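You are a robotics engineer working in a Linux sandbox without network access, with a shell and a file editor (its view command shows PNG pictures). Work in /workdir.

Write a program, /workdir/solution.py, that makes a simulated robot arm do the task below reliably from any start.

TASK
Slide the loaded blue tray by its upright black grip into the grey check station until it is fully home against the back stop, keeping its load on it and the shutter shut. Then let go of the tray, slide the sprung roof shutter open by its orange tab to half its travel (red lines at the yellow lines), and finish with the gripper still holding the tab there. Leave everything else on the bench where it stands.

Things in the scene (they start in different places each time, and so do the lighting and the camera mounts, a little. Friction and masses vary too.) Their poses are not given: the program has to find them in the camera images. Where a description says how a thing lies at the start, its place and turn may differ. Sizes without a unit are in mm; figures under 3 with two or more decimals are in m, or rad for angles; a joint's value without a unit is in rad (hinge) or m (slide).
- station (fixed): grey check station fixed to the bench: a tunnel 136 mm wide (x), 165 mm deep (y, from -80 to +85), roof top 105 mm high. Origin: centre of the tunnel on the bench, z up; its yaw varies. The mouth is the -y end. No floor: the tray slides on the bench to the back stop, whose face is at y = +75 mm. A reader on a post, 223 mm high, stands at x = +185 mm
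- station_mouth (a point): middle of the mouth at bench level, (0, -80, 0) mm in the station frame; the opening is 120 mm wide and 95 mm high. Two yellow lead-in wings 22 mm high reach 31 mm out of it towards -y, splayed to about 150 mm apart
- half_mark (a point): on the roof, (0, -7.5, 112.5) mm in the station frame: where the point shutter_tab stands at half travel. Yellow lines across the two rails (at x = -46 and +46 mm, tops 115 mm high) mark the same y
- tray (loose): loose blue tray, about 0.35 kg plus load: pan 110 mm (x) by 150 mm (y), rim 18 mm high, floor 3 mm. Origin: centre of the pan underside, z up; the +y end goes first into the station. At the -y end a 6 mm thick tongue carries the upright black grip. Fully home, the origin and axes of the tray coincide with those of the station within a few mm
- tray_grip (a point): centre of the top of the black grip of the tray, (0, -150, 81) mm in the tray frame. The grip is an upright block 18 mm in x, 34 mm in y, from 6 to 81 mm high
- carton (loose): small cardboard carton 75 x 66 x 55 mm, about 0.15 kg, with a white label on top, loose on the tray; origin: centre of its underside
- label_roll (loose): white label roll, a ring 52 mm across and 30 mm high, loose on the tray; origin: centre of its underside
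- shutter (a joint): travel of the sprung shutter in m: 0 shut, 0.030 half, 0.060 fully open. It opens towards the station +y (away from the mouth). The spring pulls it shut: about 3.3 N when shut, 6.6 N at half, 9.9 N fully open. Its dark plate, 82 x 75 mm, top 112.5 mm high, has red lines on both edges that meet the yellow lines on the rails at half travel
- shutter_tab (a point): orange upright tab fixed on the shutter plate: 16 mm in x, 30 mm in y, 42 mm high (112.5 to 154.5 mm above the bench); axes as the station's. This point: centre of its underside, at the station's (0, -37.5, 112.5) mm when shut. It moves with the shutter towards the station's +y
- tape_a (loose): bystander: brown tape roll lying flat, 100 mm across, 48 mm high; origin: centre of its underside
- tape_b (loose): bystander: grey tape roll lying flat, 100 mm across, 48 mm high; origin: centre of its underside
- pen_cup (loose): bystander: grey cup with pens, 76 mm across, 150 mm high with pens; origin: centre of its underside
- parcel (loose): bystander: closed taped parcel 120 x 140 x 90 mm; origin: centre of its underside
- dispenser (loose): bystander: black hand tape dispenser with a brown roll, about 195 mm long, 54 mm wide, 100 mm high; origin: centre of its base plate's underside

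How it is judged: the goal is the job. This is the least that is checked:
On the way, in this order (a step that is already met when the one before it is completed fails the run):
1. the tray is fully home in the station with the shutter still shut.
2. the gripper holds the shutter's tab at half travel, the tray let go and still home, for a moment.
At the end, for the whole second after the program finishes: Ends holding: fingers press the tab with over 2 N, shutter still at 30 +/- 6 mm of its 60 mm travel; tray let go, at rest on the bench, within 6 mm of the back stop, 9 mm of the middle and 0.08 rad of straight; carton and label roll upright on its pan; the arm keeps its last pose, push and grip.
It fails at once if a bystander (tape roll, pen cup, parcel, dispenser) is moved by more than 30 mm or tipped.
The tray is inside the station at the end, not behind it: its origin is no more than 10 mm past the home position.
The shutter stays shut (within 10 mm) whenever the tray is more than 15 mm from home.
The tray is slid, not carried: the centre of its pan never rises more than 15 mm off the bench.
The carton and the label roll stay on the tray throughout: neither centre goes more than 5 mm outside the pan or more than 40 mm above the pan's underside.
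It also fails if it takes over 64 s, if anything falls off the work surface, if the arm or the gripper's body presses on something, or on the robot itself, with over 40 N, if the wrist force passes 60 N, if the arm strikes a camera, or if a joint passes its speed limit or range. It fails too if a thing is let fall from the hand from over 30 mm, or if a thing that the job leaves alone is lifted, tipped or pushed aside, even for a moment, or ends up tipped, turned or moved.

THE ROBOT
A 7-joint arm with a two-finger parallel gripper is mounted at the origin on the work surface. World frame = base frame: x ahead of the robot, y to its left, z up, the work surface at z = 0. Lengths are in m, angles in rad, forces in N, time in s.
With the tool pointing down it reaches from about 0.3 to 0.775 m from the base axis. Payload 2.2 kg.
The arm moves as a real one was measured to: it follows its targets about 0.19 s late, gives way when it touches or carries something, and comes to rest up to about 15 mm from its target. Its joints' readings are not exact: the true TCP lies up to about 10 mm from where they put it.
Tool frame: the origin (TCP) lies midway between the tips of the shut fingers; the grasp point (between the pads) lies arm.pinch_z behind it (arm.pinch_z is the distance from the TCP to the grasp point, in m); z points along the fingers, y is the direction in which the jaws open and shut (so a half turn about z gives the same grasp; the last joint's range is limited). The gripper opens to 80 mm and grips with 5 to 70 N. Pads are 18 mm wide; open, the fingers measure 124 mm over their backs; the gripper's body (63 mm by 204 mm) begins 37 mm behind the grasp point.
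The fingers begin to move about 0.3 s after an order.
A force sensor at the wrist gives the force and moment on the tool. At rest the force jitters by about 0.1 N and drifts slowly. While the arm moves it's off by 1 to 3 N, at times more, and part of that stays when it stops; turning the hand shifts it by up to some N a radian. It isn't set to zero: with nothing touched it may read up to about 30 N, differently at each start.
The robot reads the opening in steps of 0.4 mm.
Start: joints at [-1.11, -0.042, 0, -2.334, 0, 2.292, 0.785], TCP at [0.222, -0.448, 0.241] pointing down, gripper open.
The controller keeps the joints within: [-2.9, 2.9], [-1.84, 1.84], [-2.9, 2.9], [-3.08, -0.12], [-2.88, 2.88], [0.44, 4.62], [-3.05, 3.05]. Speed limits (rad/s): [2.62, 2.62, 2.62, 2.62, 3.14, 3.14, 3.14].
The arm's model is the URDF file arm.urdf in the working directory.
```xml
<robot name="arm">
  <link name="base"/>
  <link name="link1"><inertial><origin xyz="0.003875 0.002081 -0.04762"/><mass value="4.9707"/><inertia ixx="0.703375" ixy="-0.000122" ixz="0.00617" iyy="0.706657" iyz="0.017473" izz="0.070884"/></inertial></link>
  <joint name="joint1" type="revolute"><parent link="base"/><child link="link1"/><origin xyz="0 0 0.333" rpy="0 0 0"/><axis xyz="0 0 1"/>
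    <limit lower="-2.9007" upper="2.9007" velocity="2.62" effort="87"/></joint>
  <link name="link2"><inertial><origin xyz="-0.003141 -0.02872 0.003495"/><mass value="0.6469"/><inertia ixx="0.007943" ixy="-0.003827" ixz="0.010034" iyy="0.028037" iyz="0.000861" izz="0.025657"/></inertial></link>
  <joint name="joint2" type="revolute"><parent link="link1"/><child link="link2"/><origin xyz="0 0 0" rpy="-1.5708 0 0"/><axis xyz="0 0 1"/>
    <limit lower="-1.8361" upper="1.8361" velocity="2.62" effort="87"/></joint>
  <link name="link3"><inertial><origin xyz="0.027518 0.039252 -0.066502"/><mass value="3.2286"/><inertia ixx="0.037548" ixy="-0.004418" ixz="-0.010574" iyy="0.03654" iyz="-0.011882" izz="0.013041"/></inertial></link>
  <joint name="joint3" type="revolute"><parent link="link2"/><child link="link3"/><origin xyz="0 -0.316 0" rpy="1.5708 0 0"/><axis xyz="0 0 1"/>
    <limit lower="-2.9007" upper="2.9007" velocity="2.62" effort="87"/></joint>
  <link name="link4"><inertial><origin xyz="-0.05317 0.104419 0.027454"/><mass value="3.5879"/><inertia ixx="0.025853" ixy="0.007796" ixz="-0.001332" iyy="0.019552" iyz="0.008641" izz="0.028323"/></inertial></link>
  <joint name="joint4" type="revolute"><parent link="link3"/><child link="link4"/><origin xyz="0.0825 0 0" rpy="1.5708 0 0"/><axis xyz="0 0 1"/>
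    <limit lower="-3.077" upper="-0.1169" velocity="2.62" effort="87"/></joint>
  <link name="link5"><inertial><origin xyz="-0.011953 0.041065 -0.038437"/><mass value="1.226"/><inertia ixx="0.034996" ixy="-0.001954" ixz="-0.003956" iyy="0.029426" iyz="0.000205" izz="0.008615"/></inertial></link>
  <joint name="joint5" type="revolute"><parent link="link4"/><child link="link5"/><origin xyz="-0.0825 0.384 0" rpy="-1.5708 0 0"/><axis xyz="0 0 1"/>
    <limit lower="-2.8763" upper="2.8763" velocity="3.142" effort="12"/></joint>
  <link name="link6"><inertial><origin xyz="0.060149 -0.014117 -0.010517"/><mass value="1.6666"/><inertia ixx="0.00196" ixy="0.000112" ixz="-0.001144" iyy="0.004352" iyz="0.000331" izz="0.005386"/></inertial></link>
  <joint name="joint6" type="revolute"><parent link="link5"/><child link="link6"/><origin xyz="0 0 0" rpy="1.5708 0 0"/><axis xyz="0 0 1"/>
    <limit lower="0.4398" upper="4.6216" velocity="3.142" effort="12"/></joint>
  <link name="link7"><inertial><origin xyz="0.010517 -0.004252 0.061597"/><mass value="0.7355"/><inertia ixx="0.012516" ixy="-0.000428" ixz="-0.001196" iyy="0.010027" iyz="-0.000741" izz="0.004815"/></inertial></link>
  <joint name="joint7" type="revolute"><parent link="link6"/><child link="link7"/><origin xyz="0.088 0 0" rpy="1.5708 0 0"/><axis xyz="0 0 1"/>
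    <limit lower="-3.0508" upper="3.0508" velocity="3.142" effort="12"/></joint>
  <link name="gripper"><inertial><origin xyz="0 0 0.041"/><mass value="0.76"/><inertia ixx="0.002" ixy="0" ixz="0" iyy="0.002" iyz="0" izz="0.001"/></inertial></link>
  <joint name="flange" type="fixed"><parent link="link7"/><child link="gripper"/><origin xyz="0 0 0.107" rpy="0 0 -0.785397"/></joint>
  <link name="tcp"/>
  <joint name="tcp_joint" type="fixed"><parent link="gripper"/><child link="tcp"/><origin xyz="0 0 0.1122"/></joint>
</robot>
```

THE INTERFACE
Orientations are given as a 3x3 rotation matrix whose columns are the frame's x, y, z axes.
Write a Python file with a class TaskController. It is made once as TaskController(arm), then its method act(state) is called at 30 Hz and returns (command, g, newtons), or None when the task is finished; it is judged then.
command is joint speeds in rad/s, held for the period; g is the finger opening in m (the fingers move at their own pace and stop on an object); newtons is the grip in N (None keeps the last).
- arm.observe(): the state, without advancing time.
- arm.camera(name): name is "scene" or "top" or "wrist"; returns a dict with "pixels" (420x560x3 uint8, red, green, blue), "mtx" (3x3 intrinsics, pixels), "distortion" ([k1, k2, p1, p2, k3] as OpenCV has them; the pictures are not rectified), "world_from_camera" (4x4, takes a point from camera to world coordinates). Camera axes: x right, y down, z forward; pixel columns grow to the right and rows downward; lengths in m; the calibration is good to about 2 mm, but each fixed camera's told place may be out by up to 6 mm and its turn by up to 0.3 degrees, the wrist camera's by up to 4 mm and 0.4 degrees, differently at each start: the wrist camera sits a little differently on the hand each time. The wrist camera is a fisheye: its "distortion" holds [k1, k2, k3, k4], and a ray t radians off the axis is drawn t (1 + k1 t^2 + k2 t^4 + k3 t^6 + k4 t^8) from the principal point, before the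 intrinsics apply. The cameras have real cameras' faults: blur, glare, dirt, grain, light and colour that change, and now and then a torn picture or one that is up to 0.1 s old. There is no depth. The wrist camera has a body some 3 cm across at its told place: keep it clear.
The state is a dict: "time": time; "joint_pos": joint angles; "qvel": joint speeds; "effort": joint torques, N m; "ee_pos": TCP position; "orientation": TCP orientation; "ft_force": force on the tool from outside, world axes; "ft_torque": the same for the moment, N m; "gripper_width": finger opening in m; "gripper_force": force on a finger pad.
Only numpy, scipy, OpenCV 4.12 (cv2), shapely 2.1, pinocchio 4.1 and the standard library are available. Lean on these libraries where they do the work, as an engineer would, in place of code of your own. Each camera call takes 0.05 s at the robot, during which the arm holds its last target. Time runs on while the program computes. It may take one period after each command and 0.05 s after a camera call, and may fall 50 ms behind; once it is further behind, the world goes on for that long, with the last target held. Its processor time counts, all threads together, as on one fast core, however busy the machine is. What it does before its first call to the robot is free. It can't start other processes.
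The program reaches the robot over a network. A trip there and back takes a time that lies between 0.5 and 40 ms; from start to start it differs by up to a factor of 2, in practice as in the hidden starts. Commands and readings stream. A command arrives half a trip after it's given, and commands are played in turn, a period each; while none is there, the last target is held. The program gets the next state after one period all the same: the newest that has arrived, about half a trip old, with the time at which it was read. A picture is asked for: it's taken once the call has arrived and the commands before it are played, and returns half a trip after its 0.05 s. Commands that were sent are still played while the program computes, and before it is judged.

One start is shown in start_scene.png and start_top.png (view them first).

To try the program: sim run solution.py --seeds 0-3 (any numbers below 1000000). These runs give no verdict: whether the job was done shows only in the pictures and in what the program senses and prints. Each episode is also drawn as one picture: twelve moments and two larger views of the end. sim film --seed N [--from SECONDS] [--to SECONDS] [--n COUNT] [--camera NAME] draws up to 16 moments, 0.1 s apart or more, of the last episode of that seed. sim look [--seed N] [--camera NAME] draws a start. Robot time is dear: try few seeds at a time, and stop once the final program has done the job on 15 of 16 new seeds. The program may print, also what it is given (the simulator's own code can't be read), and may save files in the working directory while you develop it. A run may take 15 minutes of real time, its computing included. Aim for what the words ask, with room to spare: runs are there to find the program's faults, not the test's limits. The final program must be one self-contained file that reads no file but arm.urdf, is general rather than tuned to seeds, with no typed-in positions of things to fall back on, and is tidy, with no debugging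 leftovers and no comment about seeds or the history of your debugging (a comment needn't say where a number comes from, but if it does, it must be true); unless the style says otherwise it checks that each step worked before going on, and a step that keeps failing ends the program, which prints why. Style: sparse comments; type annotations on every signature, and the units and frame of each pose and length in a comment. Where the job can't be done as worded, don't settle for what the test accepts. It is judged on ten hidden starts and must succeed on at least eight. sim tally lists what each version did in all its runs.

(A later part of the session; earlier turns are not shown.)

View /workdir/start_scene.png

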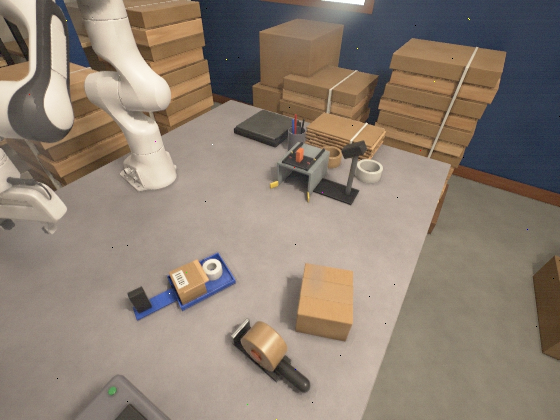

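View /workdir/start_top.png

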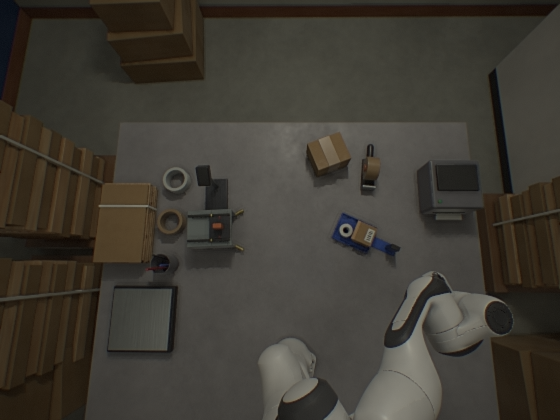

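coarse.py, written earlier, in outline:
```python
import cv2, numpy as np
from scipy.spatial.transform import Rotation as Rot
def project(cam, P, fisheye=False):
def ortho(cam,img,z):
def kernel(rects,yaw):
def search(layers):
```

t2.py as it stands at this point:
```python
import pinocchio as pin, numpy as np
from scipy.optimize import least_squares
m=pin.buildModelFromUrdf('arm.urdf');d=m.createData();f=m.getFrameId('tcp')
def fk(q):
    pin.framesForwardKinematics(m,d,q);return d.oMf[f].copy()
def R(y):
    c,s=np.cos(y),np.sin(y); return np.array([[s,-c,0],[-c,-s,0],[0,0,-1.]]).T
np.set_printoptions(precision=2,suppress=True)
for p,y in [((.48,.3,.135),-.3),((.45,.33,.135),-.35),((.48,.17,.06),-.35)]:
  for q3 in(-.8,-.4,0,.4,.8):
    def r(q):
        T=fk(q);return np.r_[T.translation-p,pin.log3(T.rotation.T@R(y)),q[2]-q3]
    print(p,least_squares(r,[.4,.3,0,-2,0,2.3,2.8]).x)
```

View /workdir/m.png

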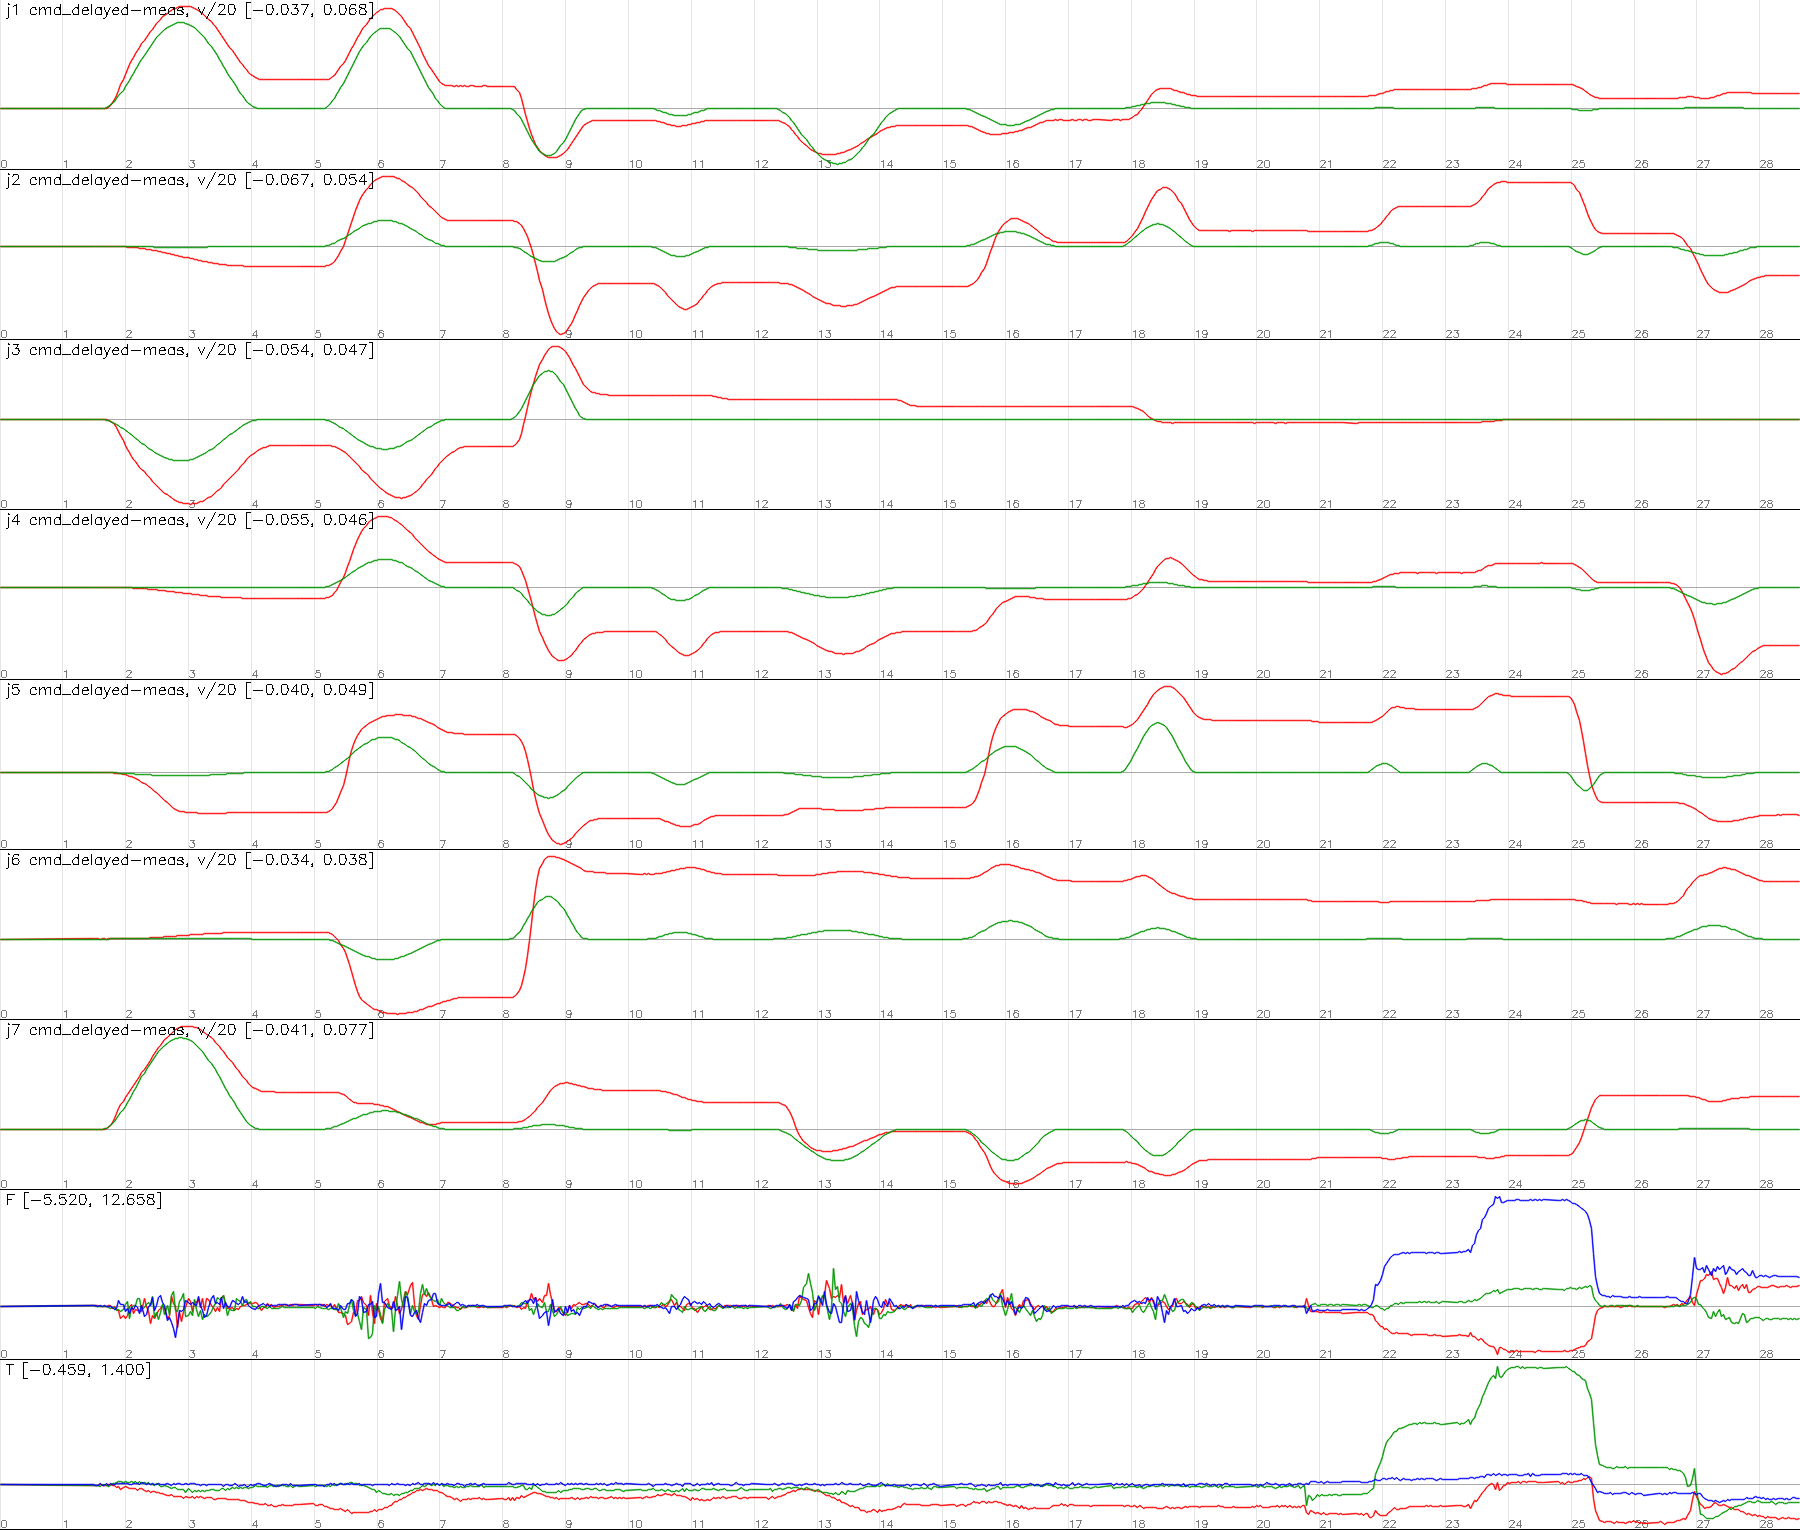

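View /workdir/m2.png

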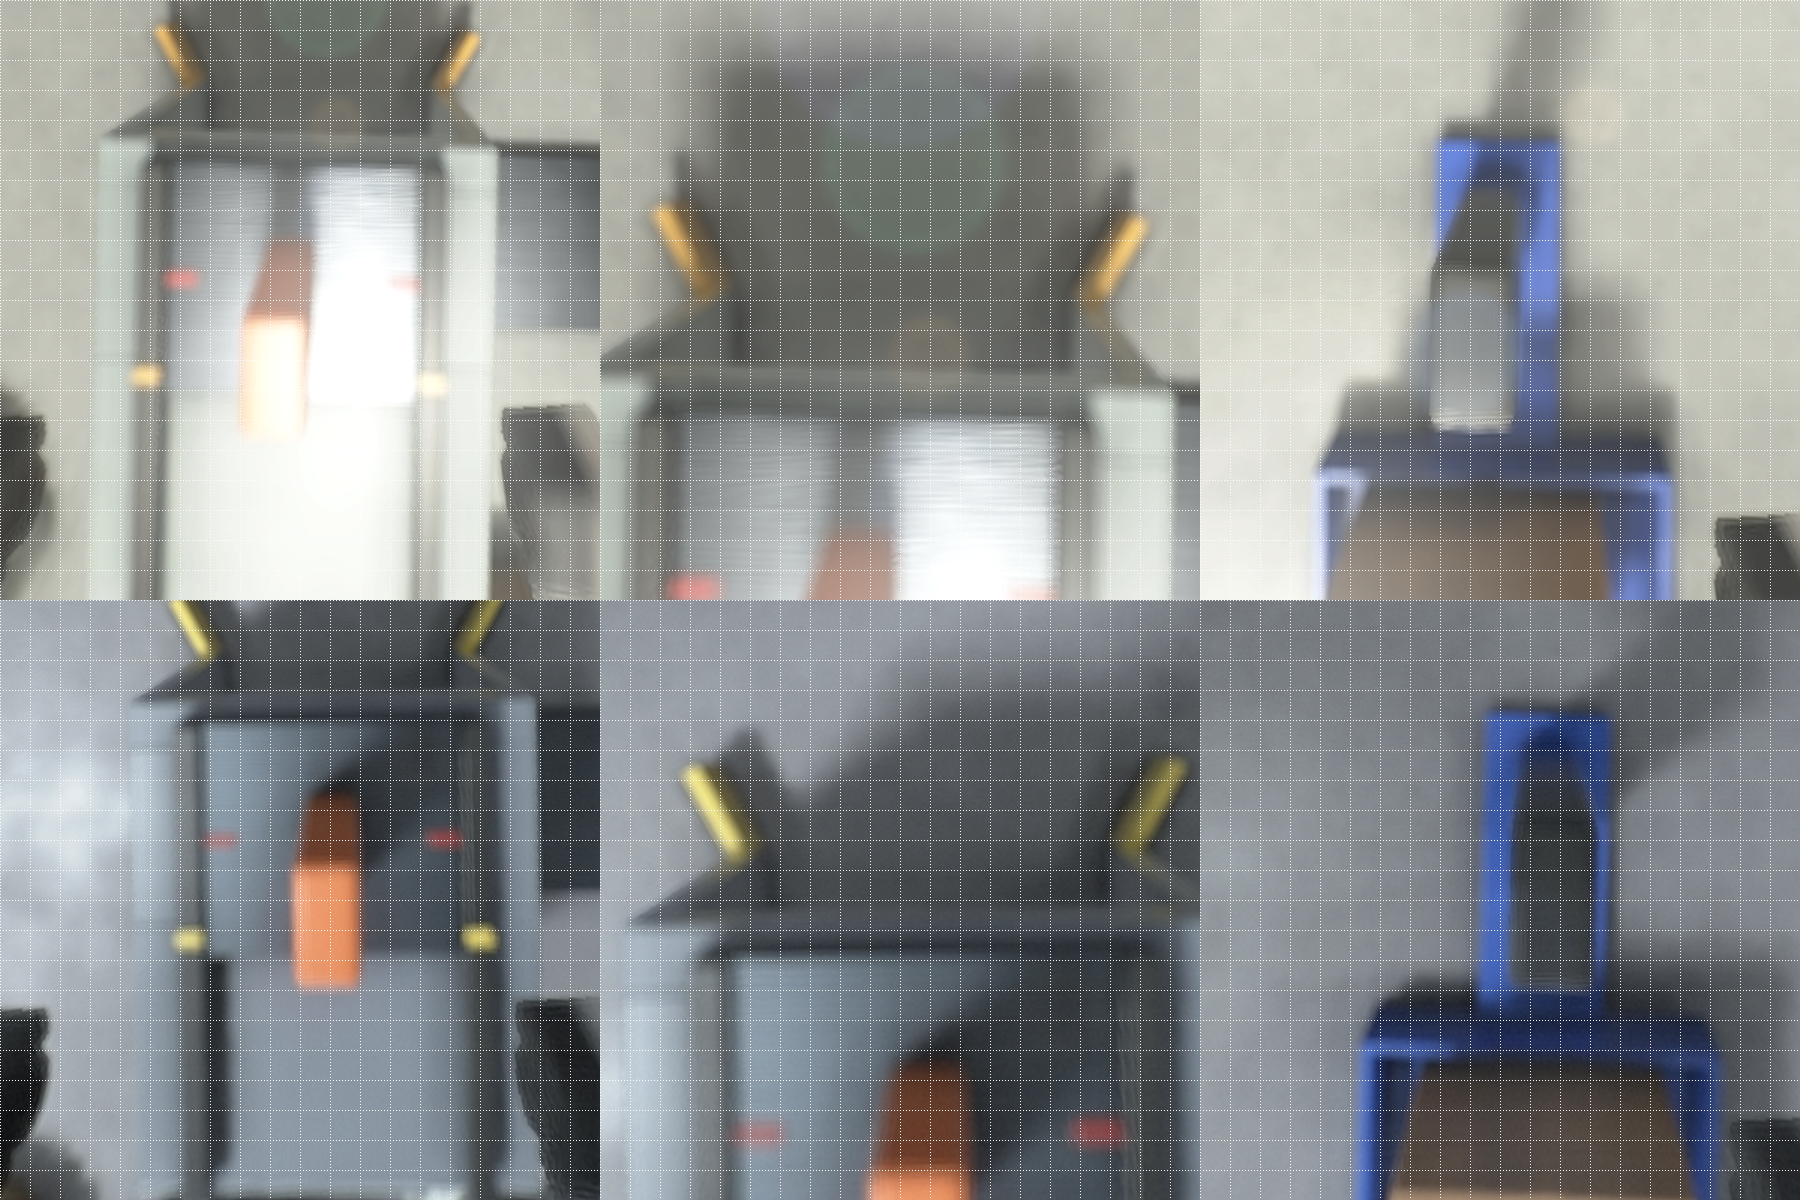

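```bash
cd /workdir; for s in $(seq 20 59); do sim look --seed $s --camera top; done | awk '{print $2}' > looks.txt; cat > v4.py <<'E'
import pickle,glob,cv2,numpy as np
from coarse import *
d=pickle.load(open(sorted(glob.glob('data/s_*'))[0],'rb')); cam=d['top']; out=[]
for f in open('looks.txt').read().split():
    cam['pixels']=cv2.imread(f)[...,::-1].copy(); a,b=coarse(cam)
    rel=Rot.from_euler('z',-b[3]).apply(np.r_[np.subtract(a[1:3],b[1:3]),0])
    print(np.round(a,2),np.round(b,2),np.round(rel[:2],3),round(a[3]-b[3],2))
    im=cv2.resize(cam['pixels'][...,::-1],None,fx=1,fy=1); im=np.clip(im*(120/np.median(im[150:300,200:400])),0,255).astype(np.uint8)
    out_=np.array([[-55,75],[55,75],[55,-75],[20,-75],[20,-175],[-20,-175],[-20,-75],[-55,-75]])/1e3
    e=np.r_[np.array(b[1:3])+Rot.from_euler('z',b[3]).apply([0,-.205,0])[:2],b[3]]
    for u in (0,1):
        p=np.array(a[1:])*(1-u)+e*u
        P=Rot.from_euler('z',p[2]).apply(np.c_[out_,np.zeros(8)])+[p[0],p[1],0]
        cv2.polylines(im,[project(cam,P).astype(np.int32)],True,(0,255,0))
    out.append(im[110:300,140:440])
cv2.imwrite('m.png',np.vstack([np.hstack(out[i:i+5]) for i in range(0,40,5)]))
E
python3 v4.py
```

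View /workdir/m.png

```text
[ 0.78  0.48 -0.18  0.46] [1.1  0.42 0.3  0.06] [ 0.024 -0.482] 0.4
[ 0.76  0.5  -0.14 -0.1 ] [ 0.93  0.49  0.23 -0.26] [ 0.109 -0.36 ] 0.16
[ 0.74  0.6  -0.12  0.22] [0.77 0.46 0.18 0.06] [ 0.114 -0.311] 0.16
[ 0.75  0.5  -0.07  0.06] [ 1.27  0.64  0.16 -0.26] [-0.072 -0.255] 0.32
[ 0.74  0.56 -0.19 -0.42] [ 1.48  0.62  0.22 -0.02] [-0.043 -0.409] -0.4
[ 0.62  0.57 -0.26  0.06] [ 1.06  0.53  0.03 -0.02] [ 0.05  -0.291] 0.08
[ 0.7   0.48 -0.23 -0.26] [0.86 0.58 0.08 0.14] [-0.149 -0.29 ] -0.4
[ 0.66  0.62 -0.07  0.06] [ 1.17  0.61  0.24 -0.1 ] [ 0.035 -0.302] 0.16
[ 0.76  0.45 -0.28  0.38] [ 1.21  0.64  0.27 -0.26] [-0.043 -0.583] 0.64
[ 0.66  0.55 -0.24  0.14] [ 1.02  0.56  0.08 -0.1 ] [ 0.017 -0.324] 0.24
[ 0.78  0.45 -0.22 -0.18] [1.15 0.44 0.28 0.06] [-0.021 -0.5  ] -0.24
[ 0.75  0.6  -0.28 -0.26] [1.31 0.48 0.16 0.06] [ 0.086 -0.446] -0.32
[ 0.72  0.56 -0.19  0.06] [ 1.05  0.62  0.15 -0.1 ] [-0.025 -0.344] 0.16
[ 0.75  0.52 -0.18  0.14] [ 1.6   0.6   0.07 -0.18] [-0.038 -0.259] 0.32
[ 0.75  0.46 -0.14  0.06] [1.3  0.38 0.28 0.14] [ 0.021 -0.427] -0.08
[ 0.77  0.47 -0.34  0.3 ] [1.25 0.52 0.25 0.3 ] [-0.214 -0.545] 0.0
[ 0.7   0.62 -0.15  0.14] [ 0.92  0.49  0.24 -0.02] [ 0.132 -0.385] 0.16
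[ 0.73  0.58 -0.2  -0.02] [1.14 0.6  0.06 0.14] [-0.059 -0.25 ] -0.16
[ 0.74  0.46 -0.31 -0.42] [1.15 0.49 0.2  0.06] [-0.062 -0.509] -0.48
[ 0.37  0.4  -0.23 -0.1 ] [0.63 0.41 0.39 3.1 ] [-0.023  0.624] -3.2
[ 0.73  0.47 -0.2  -0.5 ] [ 1.05  0.56  0.2  -0.26] [ 0.016 -0.414] -0.24
[ 0.63  0.44 -0.1   0.06] [1.02 0.57 0.28 0.22] [-0.209 -0.351] -0.16
[ 0.71  0.55 -0.15  0.06] [0.98 0.62 0.09 0.14] [-0.1   -0.228] -0.08
[ 0.7   0.52 -0.31 -0.26] [1.44 0.64 0.08 0.22] [-0.197 -0.354] -0.48
[ 0.63  0.48 -0.1  -0.1 ] [0.94 0.54 0.13 0.3 ] [-0.124 -0.2  ] -0.4
[ 0.76  0.43 -0.29  0.06] [1.35 0.6  0.21 0.22] [-0.272 -0.452] -0.16
[ 0.78  0.53 -0.12  0.38] [1.37 0.59 0.12 0.06] [-0.07 -0.24] 0.32
[ 0.72  0.51 -0.33 -0.26] [ 1.06  0.64  0.18 -0.18] [-0.037 -0.527] -0.08
[ 0.72  0.46 -0.26  0.06] [0.86 0.42 0.14 0.14] [-0.013 -0.41 ] -0.08
[ 0.79  0.51 -0.24  0.62] [0.88 0.49 0.09 0.14] [-0.029 -0.327] 0.48
[ 0.77  0.47 -0.06  0.14] [1.12 0.56 0.18 0.3 ] [-0.152 -0.209] -0.16
[ 0.79  0.46 -0.1   0.3 ] [ 1.77  0.66  0.06 -0.18] [-0.177 -0.187] 0.48
[ 0.76  0.45 -0.1  -0.02] [ 1.02  0.54  0.16 -0.26] [-0.023 -0.271] 0.24
[ 0.78  0.51 -0.1   0.3 ] [1.13 0.6  0.17 0.3 ] [-0.172 -0.232] 0.0
[ 0.76  0.55 -0.26 -0.58] [1.26 0.5  0.17 0.06] [ 0.026 -0.438] -0.64
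[ 0.68  0.59 -0.08  0.22] [ 1.19  0.5   0.24 -0.18] [ 0.146 -0.307] 0.4
[ 0.69  0.51 -0.21 -0.02] [0.74 0.59 0.16 0.14] [-0.131 -0.357] -0.16
[ 0.64  0.6  -0.17  0.06] [ 1.33  0.44  0.14 -0.1 ] [ 0.194 -0.29 ] 0.16
[ 0.66  0.46 -0.15 -0.18] [ 1.22  0.62  0.22 -0.34] [-0.03  -0.405] 0.16
[ 0.72  0.5  -0.16  0.7 ] [1.17 0.51 0.12 0.06] [-0.028 -0.279] 0.64
```

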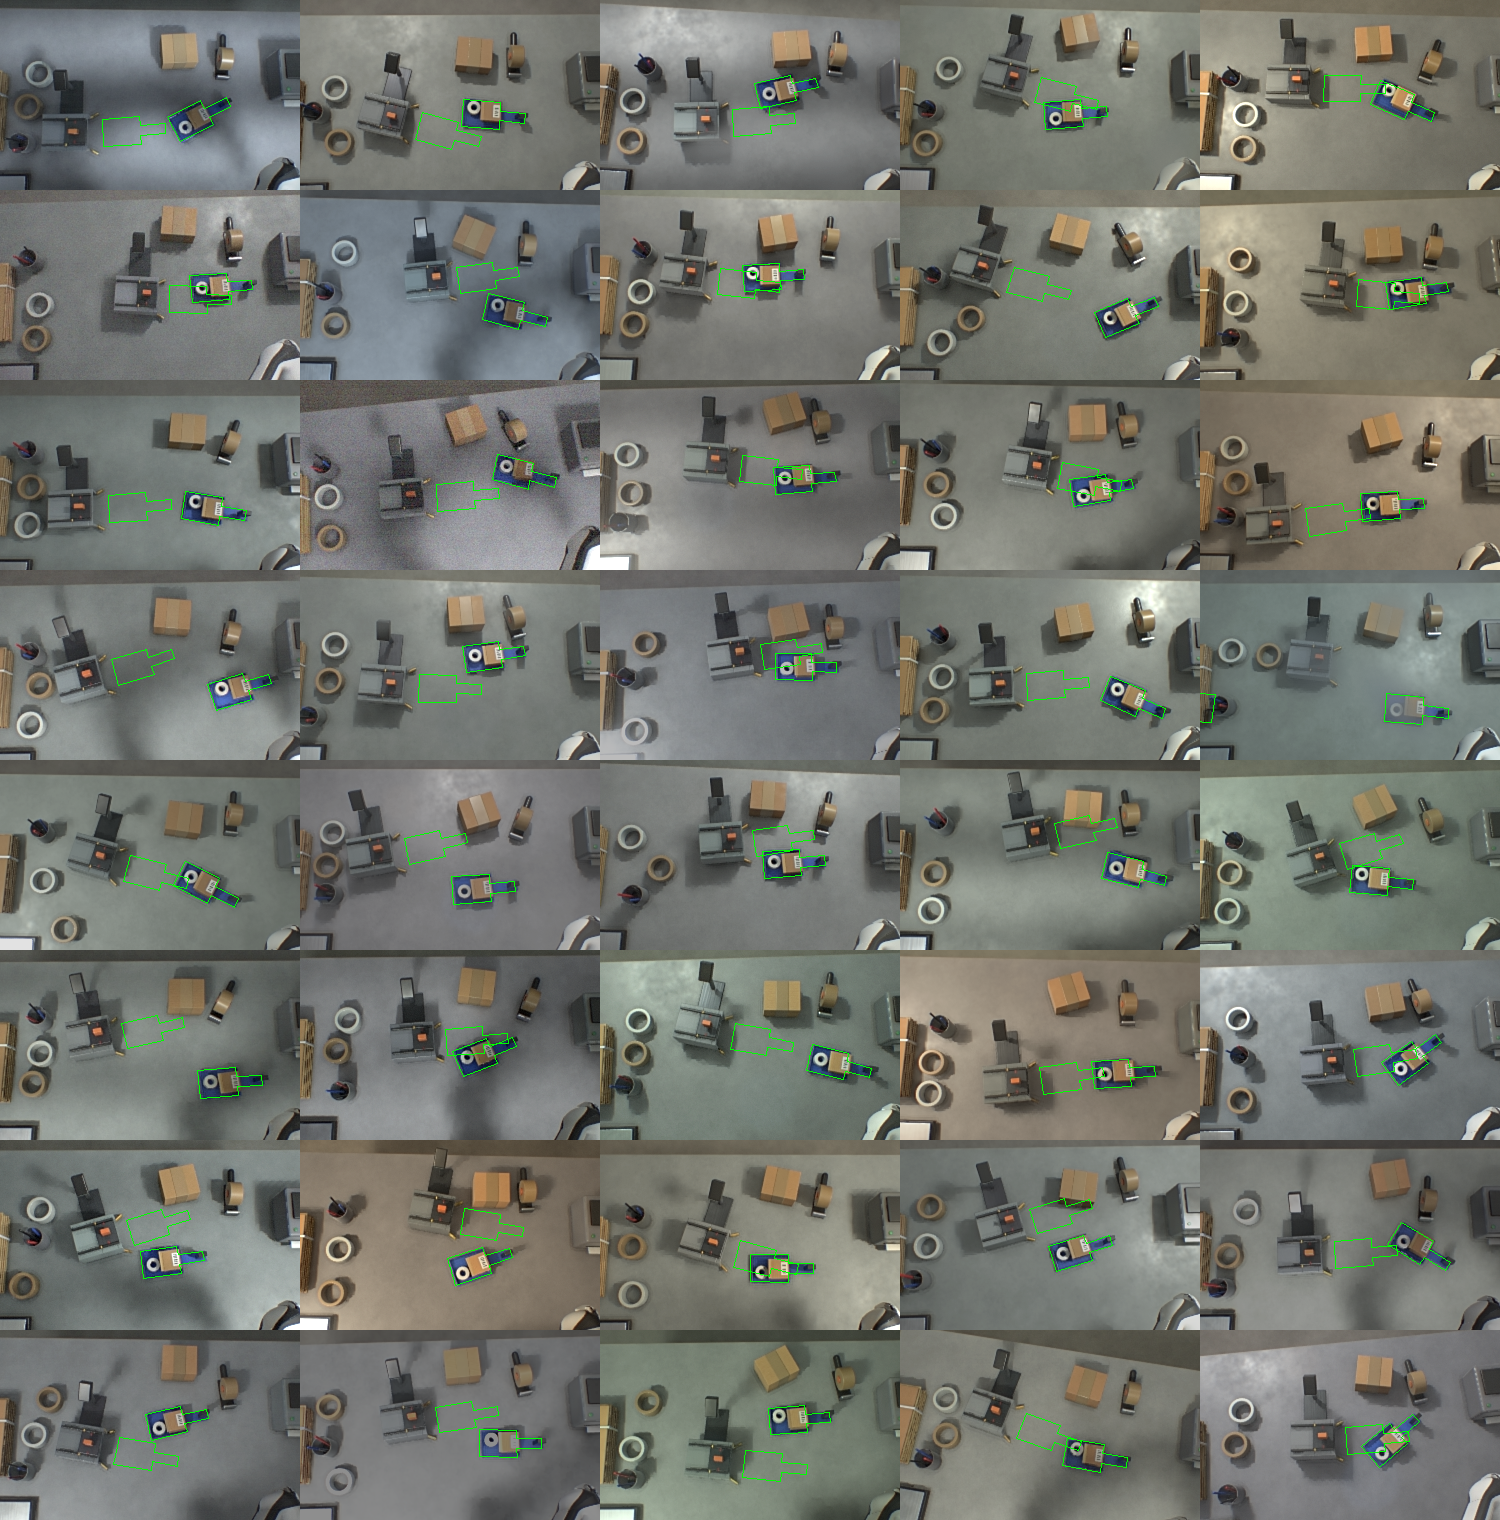

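```bash
cd /workdir; cat > v5.py <<'E'
import pickle,glob,cv2,numpy as np
from coarse import *
L=open('looks.txt').read().split()
log,pics=pickle.load(open(sorted(glob.glob('data/p_*'))[0],'rb')); P={(p[0],p[1]):p[2] for p in pics}
avg=lambda c:np.mean([x['pixels'] for x in c],0).astype(np.uint8)[...,::-1]
big=lambda im,x,y,w,h,f:cv2.resize(im[y:y+h,x:x+w],None,fx=f,fy=f,interpolation=cv2.INTER_CUBIC)
r1=[big(avg(P['start','top']),350,130,150,100,4),big(avg(P['start','scene']),0,220,300,200,2),big(avg(P['start','scene']),230,80,150,100,4)]
r2=[big(cv2.imread(L[s-20]),220,120,200,133,3) for s in (37,43,53)]
r3=[big(cv2.imread(L[s-20]),x,120,200,133,3) for s,x in ((25,280),(31,280),(39,170))]
cv2.imwrite('m.png',np.vstack([np.hstack(r) for r in (r1,r2,r3)]))
print(P['start','top'][0]['world_from_camera'],P['start','scene'][0]['world_from_camera'])
E
python3 v5.py
```

View /workdir/m.png

View /workdir/pics/film_4_1.png

```text
[[-0.11097002 -0.97330111  0.20092438  0.31117178]
 [-0.99382134  0.10823217 -0.02459574  0.02375645]
 [ 0.00219258 -0.20241233 -0.97929793  1.23800452]
 [ 0.          0.          0.          1.        ]] [[ 0.84878398  0.36289955 -0.38453827  0.86840665]
 [ 0.52845078 -0.60628558  0.59427061 -0.50785941]
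 [-0.01747947 -0.70761692 -0.70638004  0.6778411 ]
 [ 0.          0.          0.          1.        ]]
```

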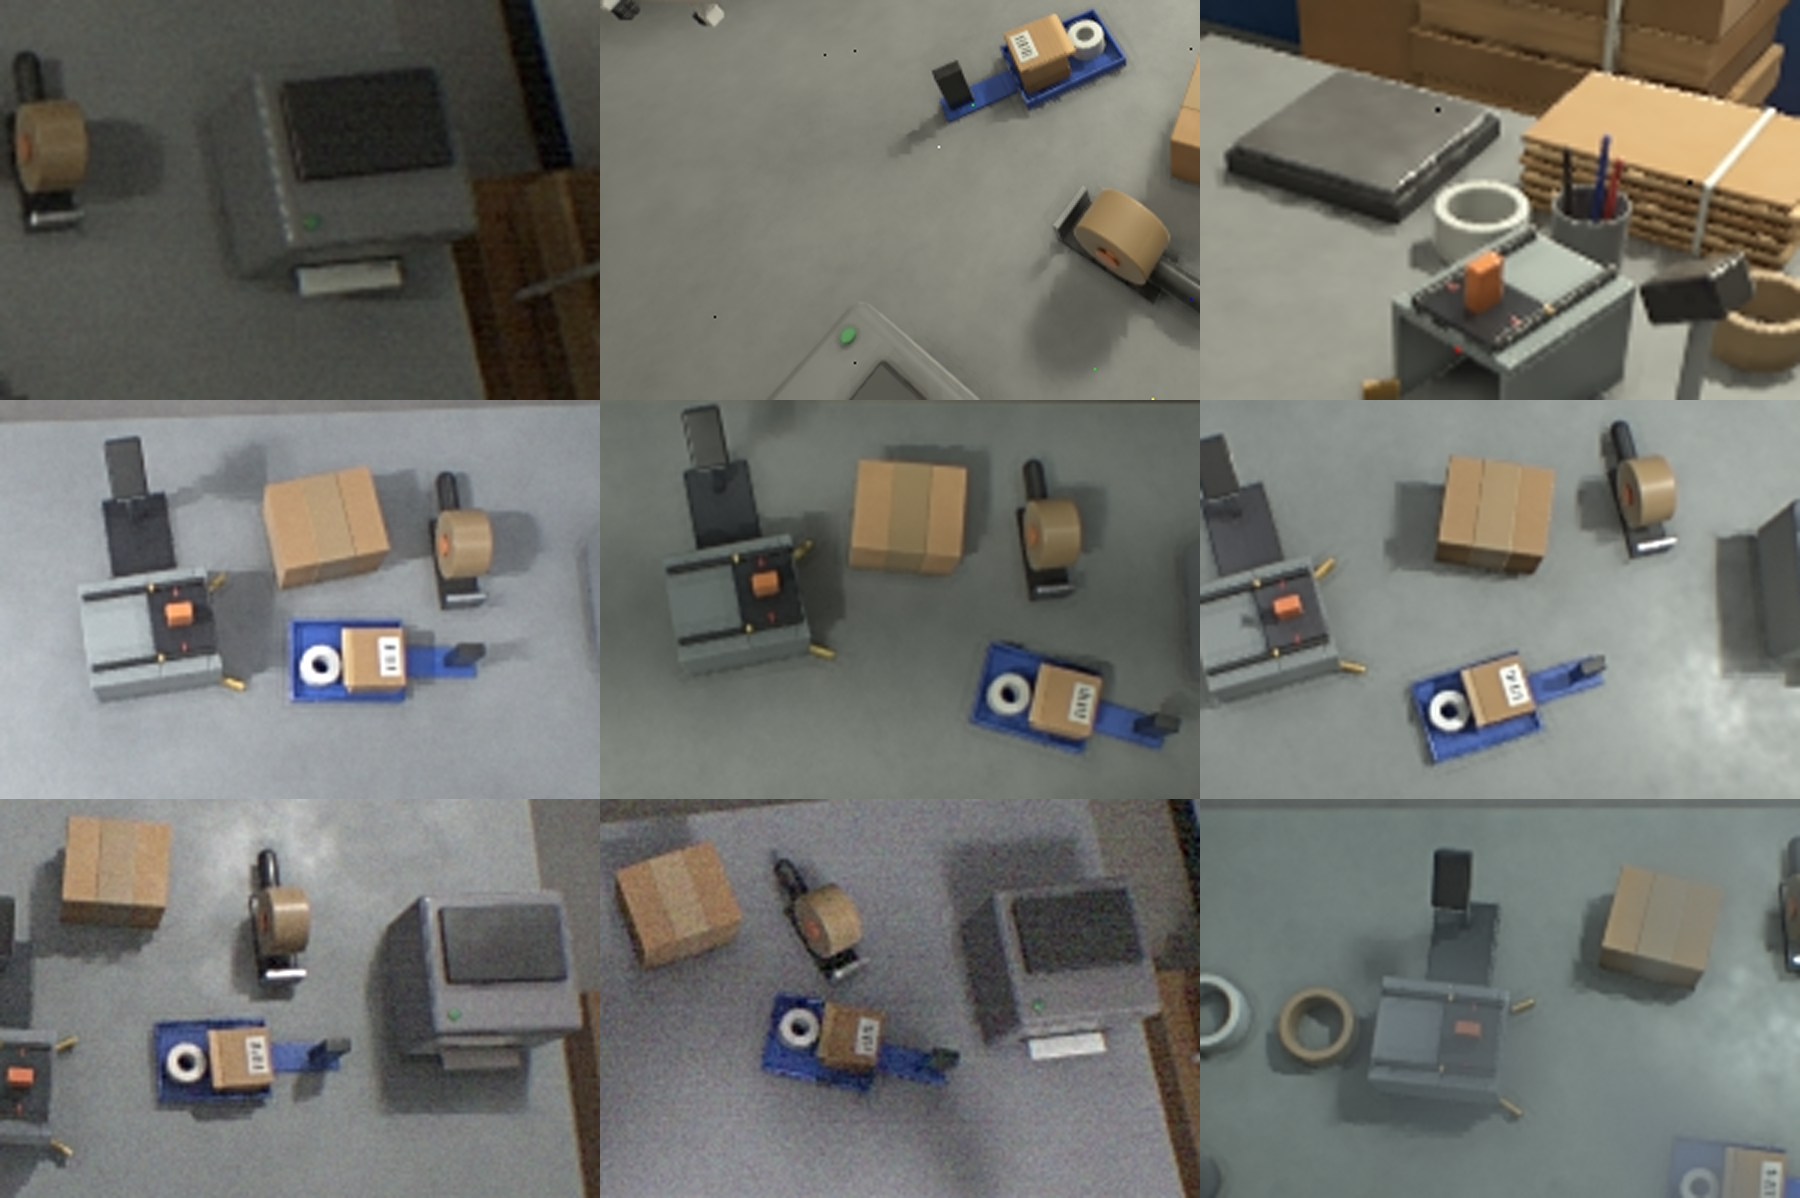

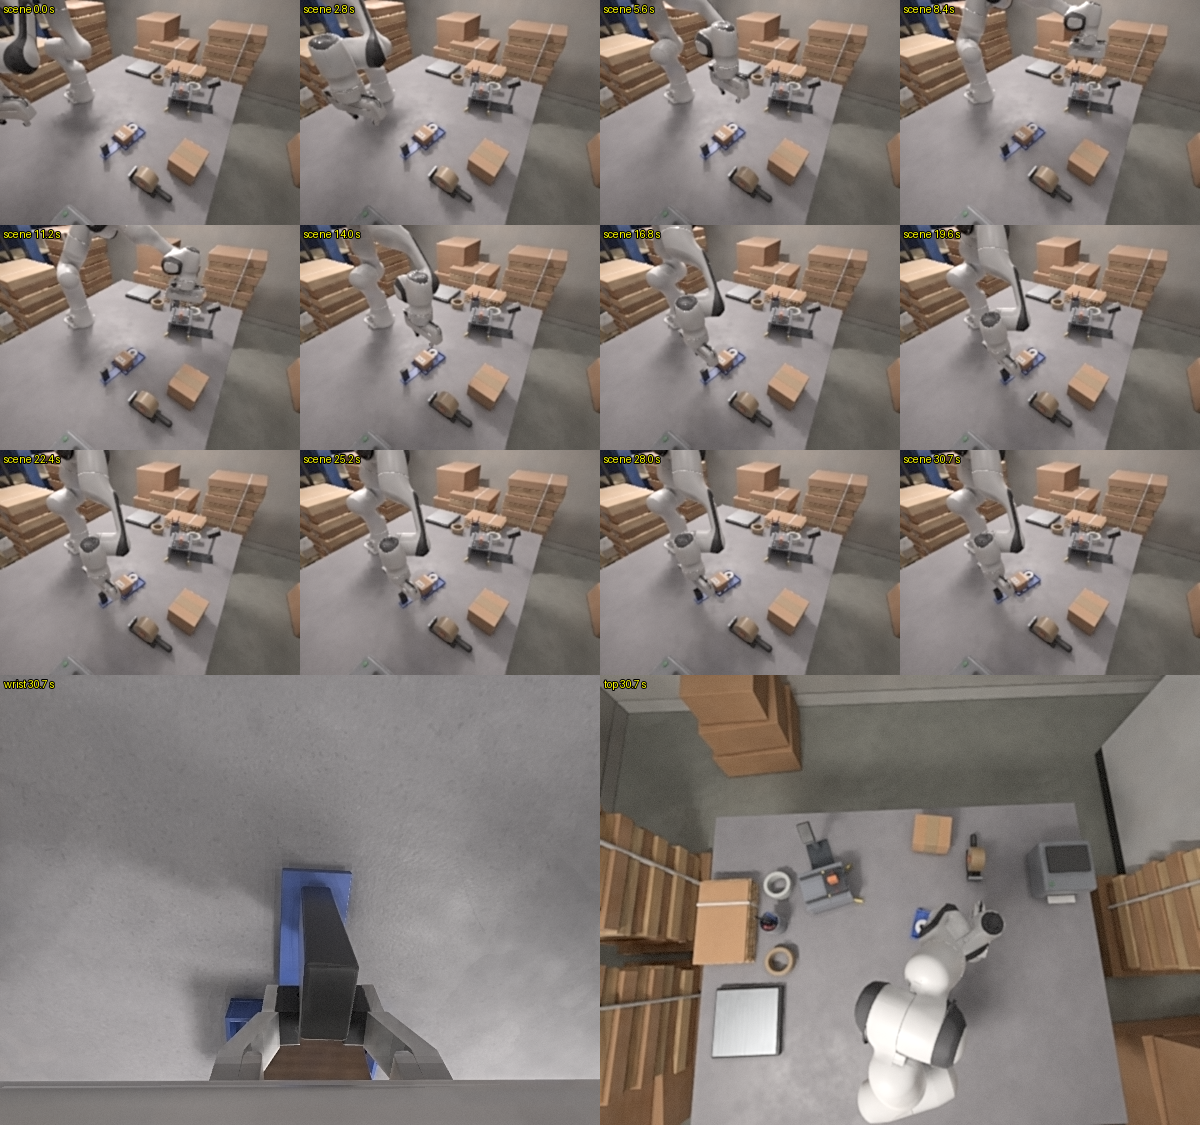

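```bash
cd /workdir; cat > v6.py <<'E'
import pickle,glob,cv2,numpy as np
from coarse import *
np.set_printoptions(precision=3,suppress=True)
def ray(c,px,fe):
    p=np.array([[px]],float); n=(cv2.fisheye.undistortPoints(p,c['mtx'],np.array(c['distortion'],float)) if fe else cv2.undistortPoints(p,c['mtx'],np.array(c['distortion'],float))).ravel()
    T=c['world_from_camera']; d=T[:3,:3]@np.r_[n,1]; return T[:3,3],d/np.linalg.norm(d)
def tri(rs):
    A=sum(np.eye(3)-np.outer(d,d) for o,d in rs); return np.linalg.solve(A,sum((np.eye(3)-np.outer(d,d))@o for o,d in rs))
log,pics=pickle.load(open(sorted(glob.glob('data/p_*'))[0],'rb')); P={(p[0],p[1]):p[2][0] for p in pics}
print('button',tri([ray(P['start','top'],(350+312/4,130+222/4),0),ray(P['start','scene'],(248/2,220+335/2),0)]))
print('corner',tri([ray(P['start','top'],(350+290/4,130+247/4),0),ray(P['start','scene'],(263/2,220+302/2),0)]))
print(sorted(glob.glob('data/p_*')))
for k,f in enumerate(sorted(glob.glob('data/p_*'))):
  log,pics=pickle.load(open(f,'rb')); P={(p[0],p[1]):p[2][0] for p in pics}
  c=P['st_hi','wrist']
  def at(px,z):
    o,d=ray(c,px,1); return o+d*(z-o[2])/d[2]
  for ms,hs in ([[(238,127),(376,127)],[(60,129),(69,203)]],[[(209,105),(349,110)],[(33,105),(35,178)]]):
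    a,b=at(ms[0],.115),at(ms[1],.115); ex=(a-b)/np.linalg.norm(a-b); ey=np.cross([0,0,1],ex)
    print(k,np.linalg.norm(a-b),[np.array([(at(h,z)-(a+b)/2)@ex,(at(h,z)-(a+b)/2)@ey-.0075]) for z in(.2,.223) for h in hs])
E
python3 v6.py
```

```text
button [ 0.574 -0.537  0.14 ]
corner [ 0.556 -0.516  0.128]
['data/p_222587963.pkl', 'data/p_222588583.pkl']
0 0.09433035416328692 [array([ 0.129, -0.027]), array([0.131, 0.014]), array([ 0.112, -0.029]), array([0.115, 0.005])]
0 0.09431519363405272 [array([ 0.126, -0.021]), array([0.131, 0.019]), array([ 0.108, -0.023]), array([0.112, 0.011])]
1 0.09469337219829874 [array([ 0.129, -0.025]), array([0.132, 0.015]), array([ 0.113, -0.028]), array([0.115, 0.006])]
1 0.09477421765137031 [array([ 0.127, -0.02 ]), array([0.132, 0.02 ]), array([ 0.109, -0.022]), array([0.113, 0.013])]
```

```bash
cd /workdir; cat > t2.py <<'E'
import pinocchio as pin, numpy as np
from scipy.optimize import least_squares
from scipy.spatial.transform import Rotation as Rot
m=pin.buildModelFromUrdf('arm.urdf');d=m.createData();f=m.getFrameId('tcp')
def fk(q):
    pin.framesForwardKinematics(m,d,q);return d.oMf[f].copy()
DOWN=np.array([[0,-1,0],[-1,0,0],[0,0,-1.]])
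np.set_printoptions(precision=2,suppress=True)
for p,y in [((.42,.3,.13),-.3),((.5,.26,.13),-.3),((.5,.2,.21),-.3),((.38,.28,.13),.05),((.46,.11,.065),-.3),((.45,-.4,.065),-.6),((.68,-.25,.065),.4)]:
  for lean in(0,.1,.25):
   for q3 in(-.6,-1.,-1.3):
    R=Rot.from_euler('ZX',[y,-lean]).as_matrix()@DOWN
    def r(q):
        T=fk(q);return np.r_[T.translation-p,pin.log3(T.rotation.T@R),q[2]-q3]
    print(p,y,lean,least_squares(r,[.8,.3,q3,-2,0,2.3,2.8]).x)
E
python3 t2.py
```

```text
(0.42, 0.3, 0.13) -0.3 0 [ 1.24  0.26 -0.6  -2.34  0.26  2.54  3.09]
(0.42, 0.3, 0.13) -0.3 0 [ 1.64  0.41 -1.   -2.32  0.57  2.47  2.88]
(0.42, 0.3, 0.13) -0.3 0 [ 1.91  0.77 -1.3  -2.27  0.99  2.22  2.62]
(0.42, 0.3, 0.13) -0.3 0.1 [ 1.24  0.29 -0.6  -2.28  0.16  2.43  3.18]
(0.42, 0.3, 0.13) -0.3 0.1 [ 1.64  0.45 -1.   -2.26  0.47  2.37  2.97]
(0.42, 0.3, 0.13) -0.3 0.1 [ 1.9   0.82 -1.3  -2.21  0.91  2.14  2.69]
(0.42, 0.3, 0.13) -0.3 0.25 [ 1.25  0.36 -0.6  -2.18  0.07  2.27  3.27]
(0.42, 0.3, 0.13) -0.3 0.25 [ 1.64  0.53 -1.   -2.16  0.38  2.22  3.05]
(0.42, 0.3, 0.13) -0.3 0.25 [ 1.88  0.91 -1.3  -2.12  0.81  2.01  2.77]
(0.5, 0.26, 0.13) -0.3 0 [ 1.08  0.39 -0.6  -2.16  0.35  2.46  2.9 ]
(0.5, 0.26, 0.13) -0.3 0 [ 1.46  0.59 -1.   -2.13  0.71  2.34  2.66]
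(0.5, 0.26, 0.13) -0.3 0 [ 1.68  0.95 -1.3  -2.09  1.1   2.07  2.46]
(0.5, 0.26, 0.13) -0.3 0.1 [ 1.08  0.42 -0.6  -2.11  0.24  2.37  3.  ]
(0.5, 0.26, 0.13) -0.3 0.1 [ 1.46  0.62 -1.   -2.08  0.6   2.27  2.76]
(0.5, 0.26, 0.13) -0.3 0.1 [ 1.67  0.99 -1.3  -2.04  1.01  2.02  2.53]
(0.5, 0.26, 0.13) -0.3 0.25 [ 1.1   0.48 -0.6  -2.01  0.12  2.23  3.1 ]
(0.5, 0.26, 0.13) -0.3 0.25 [ 1.45  0.69 -1.   -1.99  0.48  2.15  2.86]
(0.5, 0.26, 0.13) -0.3 0.25 [ 1.65  1.05 -1.3  -1.95  0.89  1.93  2.62]
(0.5, 0.2, 0.21) -0.3 0 [ 0.97  0.14 -0.6  -2.23  0.11  2.34  2.96]
(0.5, 0.2, 0.21) -0.3 0 [ 1.37  0.21 -1.   -2.22  0.24  2.32  2.87]
(0.5, 0.2, 0.21) -0.3 0 [ 1.64  0.4  -1.3  -2.21  0.51  2.25  2.68]
(0.5, 0.2, 0.21) -0.3 0.1 [ 0.99  0.17 -0.6  -2.17  0.03  2.25  3.03]
(0.5, 0.2, 0.21) -0.3 0.1 [ 1.38  0.26 -1.   -2.17  0.18  2.24  2.92]
(0.5, 0.2, 0.21) -0.3 0.1 [ 1.64  0.48 -1.3  -2.15  0.47  2.17  2.72]
(0.5, 0.2, 0.21) -0.3 0.25 [ 1.01  0.24 -0.6  -2.09 -0.06  2.12  3.11]
(0.5, 0.2, 0.21) -0.3 0.25 [ 1.39  0.35 -1.   -2.09  0.12  2.11  2.98]
(0.5, 0.2, 0.21) -0.3 0.25 [ 1.63  0.61 -1.3  -2.07  0.43  2.04  2.75]
(0.38, 0.28, 0.13) 0.05 0 [ 1.25  0.14 -0.6  -2.49  0.15  2.6   2.83]
(0.38, 0.28, 0.13) 0.05 0 [ 1.67  0.22 -1.   -2.48  0.35  2.58  2.69]
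(0.38, 0.28, 0.13) 0.05 0 [ 1.99  0.49 -1.3  -2.44  0.77  2.43  2.4 ]
(0.38, 0.28, 0.13) 0.05 0.1 [ 1.27  0.16 -0.6  -2.45  0.01  2.53  2.96]
(0.38, 0.28, 0.13) 0.05 0.1 [ 1.68  0.25 -1.   -2.45  0.22  2.51  2.81]
(0.38, 0.28, 0.13) 0.05 0.1 [ 2.01  0.55 -1.3  -2.41  0.68  2.38  2.49]
(0.38, 0.28, 0.13) 0.05 0.25 [ 1.3   0.21 -0.6  -2.38 -0.12  2.4   3.1 ]
(0.38, 0.28, 0.13) 0.05 0.25 [ 1.71  0.32 -1.   -2.38  0.1   2.4   2.94]
(0.38, 0.28, 0.13) 0.05 0.25 [ 2.02  0.67 -1.3  -2.35  0.6   2.27  2.58]
(0.46, 0.11, 0.065) -0.3 0 [ 0.91  0.36 -0.6  -2.46  0.51  2.72  2.53]
(0.46, 0.11, 0.065) -0.3 0 [ 1.34  0.59 -1.   -2.41  0.95  2.53  2.23]
(0.46, 0.11, 0.065) -0.3 0 [ 1.62  1.08 -1.3  -2.36  1.38  2.1   2.04]
(0.46, 0.11, 0.065) -0.3 0.1 [ 0.91  0.37 -0.6  -2.44  0.28  2.67  2.73]
(0.46, 0.11, 0.065) -0.3 0.1 [ 1.36  0.61 -1.   -2.39  0.79  2.52  2.39]
(0.46, 0.11, 0.065) -0.3 0.1 [ 1.64  1.12 -1.3  -2.33  1.29  2.09  2.12]
(0.46, 0.11, 0.065) -0.3 0.25 [ 0.92  0.4  -0.6  -2.38  0.04  2.56  2.96]
(0.46, 0.11, 0.065) -0.3 0.25 [ 1.37  0.64 -1.   -2.35  0.57  2.47  2.59]
(0.46, 0.11, 0.065) -0.3 0.25 [ 1.66  1.19 -1.3  -2.28  1.16  2.06  2.24]
(0.45, -0.4, 0.065) -0.6 0 [-0.13  0.66 -0.6  -1.99  0.59  2.47  1.85]
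(0.45, -0.4, 0.065) -0.6 0 [ 0.21  0.92 -1.   -1.94  1.02  2.24  1.61]
(0.45, -0.4, 0.065) -0.6 0 [ 0.38  1.29 -1.3  -1.91  1.39  1.91  1.5 ]
(0.45, -0.4, 0.065) -0.6 0.1 [-0.11  0.66 -0.6  -2.01  0.45  2.53  1.98]
(0.45, -0.4, 0.065) -0.6 0.1 [ 0.24  0.93 -1.   -1.96  0.95  2.31  1.69]
(0.45, -0.4, 0.065) -0.6 0.1 [ 0.43  1.32 -1.3  -1.92  1.34  1.98  1.55]
(0.45, -0.4, 0.065) -0.6 0.25 [-0.08  0.66 -0.6  -2.03  0.19  2.58  2.21]
(0.45, -0.4, 0.065) -0.6 0.25 [ 0.3   0.95 -1.   -1.98  0.81  2.4   1.83]
(0.45, -0.4, 0.065) -0.6 0.25 [ 0.49  1.36 -1.3  -1.93  1.27  2.07  1.64]
(0.68, -0.25, 0.065) 0.4 0 [ 0.09  0.98 -0.6  -1.4   0.61  2.19  1.3 ]
(0.68, -0.25, 0.065) 0.4 0 [ 0.32  1.2  -1.   -1.36  1.04  2.    1.14]
(0.68, -0.25, 0.065) 0.4 0 [ 0.42  1.43 -1.3  -1.34  1.37  1.8   1.08]
(0.68, -0.25, 0.065) 0.4 0.1 [ 0.14  0.95 -0.6  -1.49  0.56  2.33  1.34]
(0.68, -0.25, 0.065) 0.4 0.1 [ 0.38  1.18 -1.   -1.45  1.02  2.13  1.15]
(0.68, -0.25, 0.065) 0.4 0.1 [ 0.49  1.44 -1.3  -1.42  1.36  1.91  1.07]
(0.68, -0.25, 0.065) 0.4 0.25 [ 0.19  0.92 -0.6  -1.59  0.45  2.52  1.43]
(0.68, -0.25, 0.065) 0.4 0.25 [ 0.46  1.18 -1.   -1.55  0.99  2.32  1.18]
(0.68, -0.25, 0.065) 0.4 0.25 [ 0.58  1.46 -1.3  -1.52  1.37  2.07  1.08]
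```

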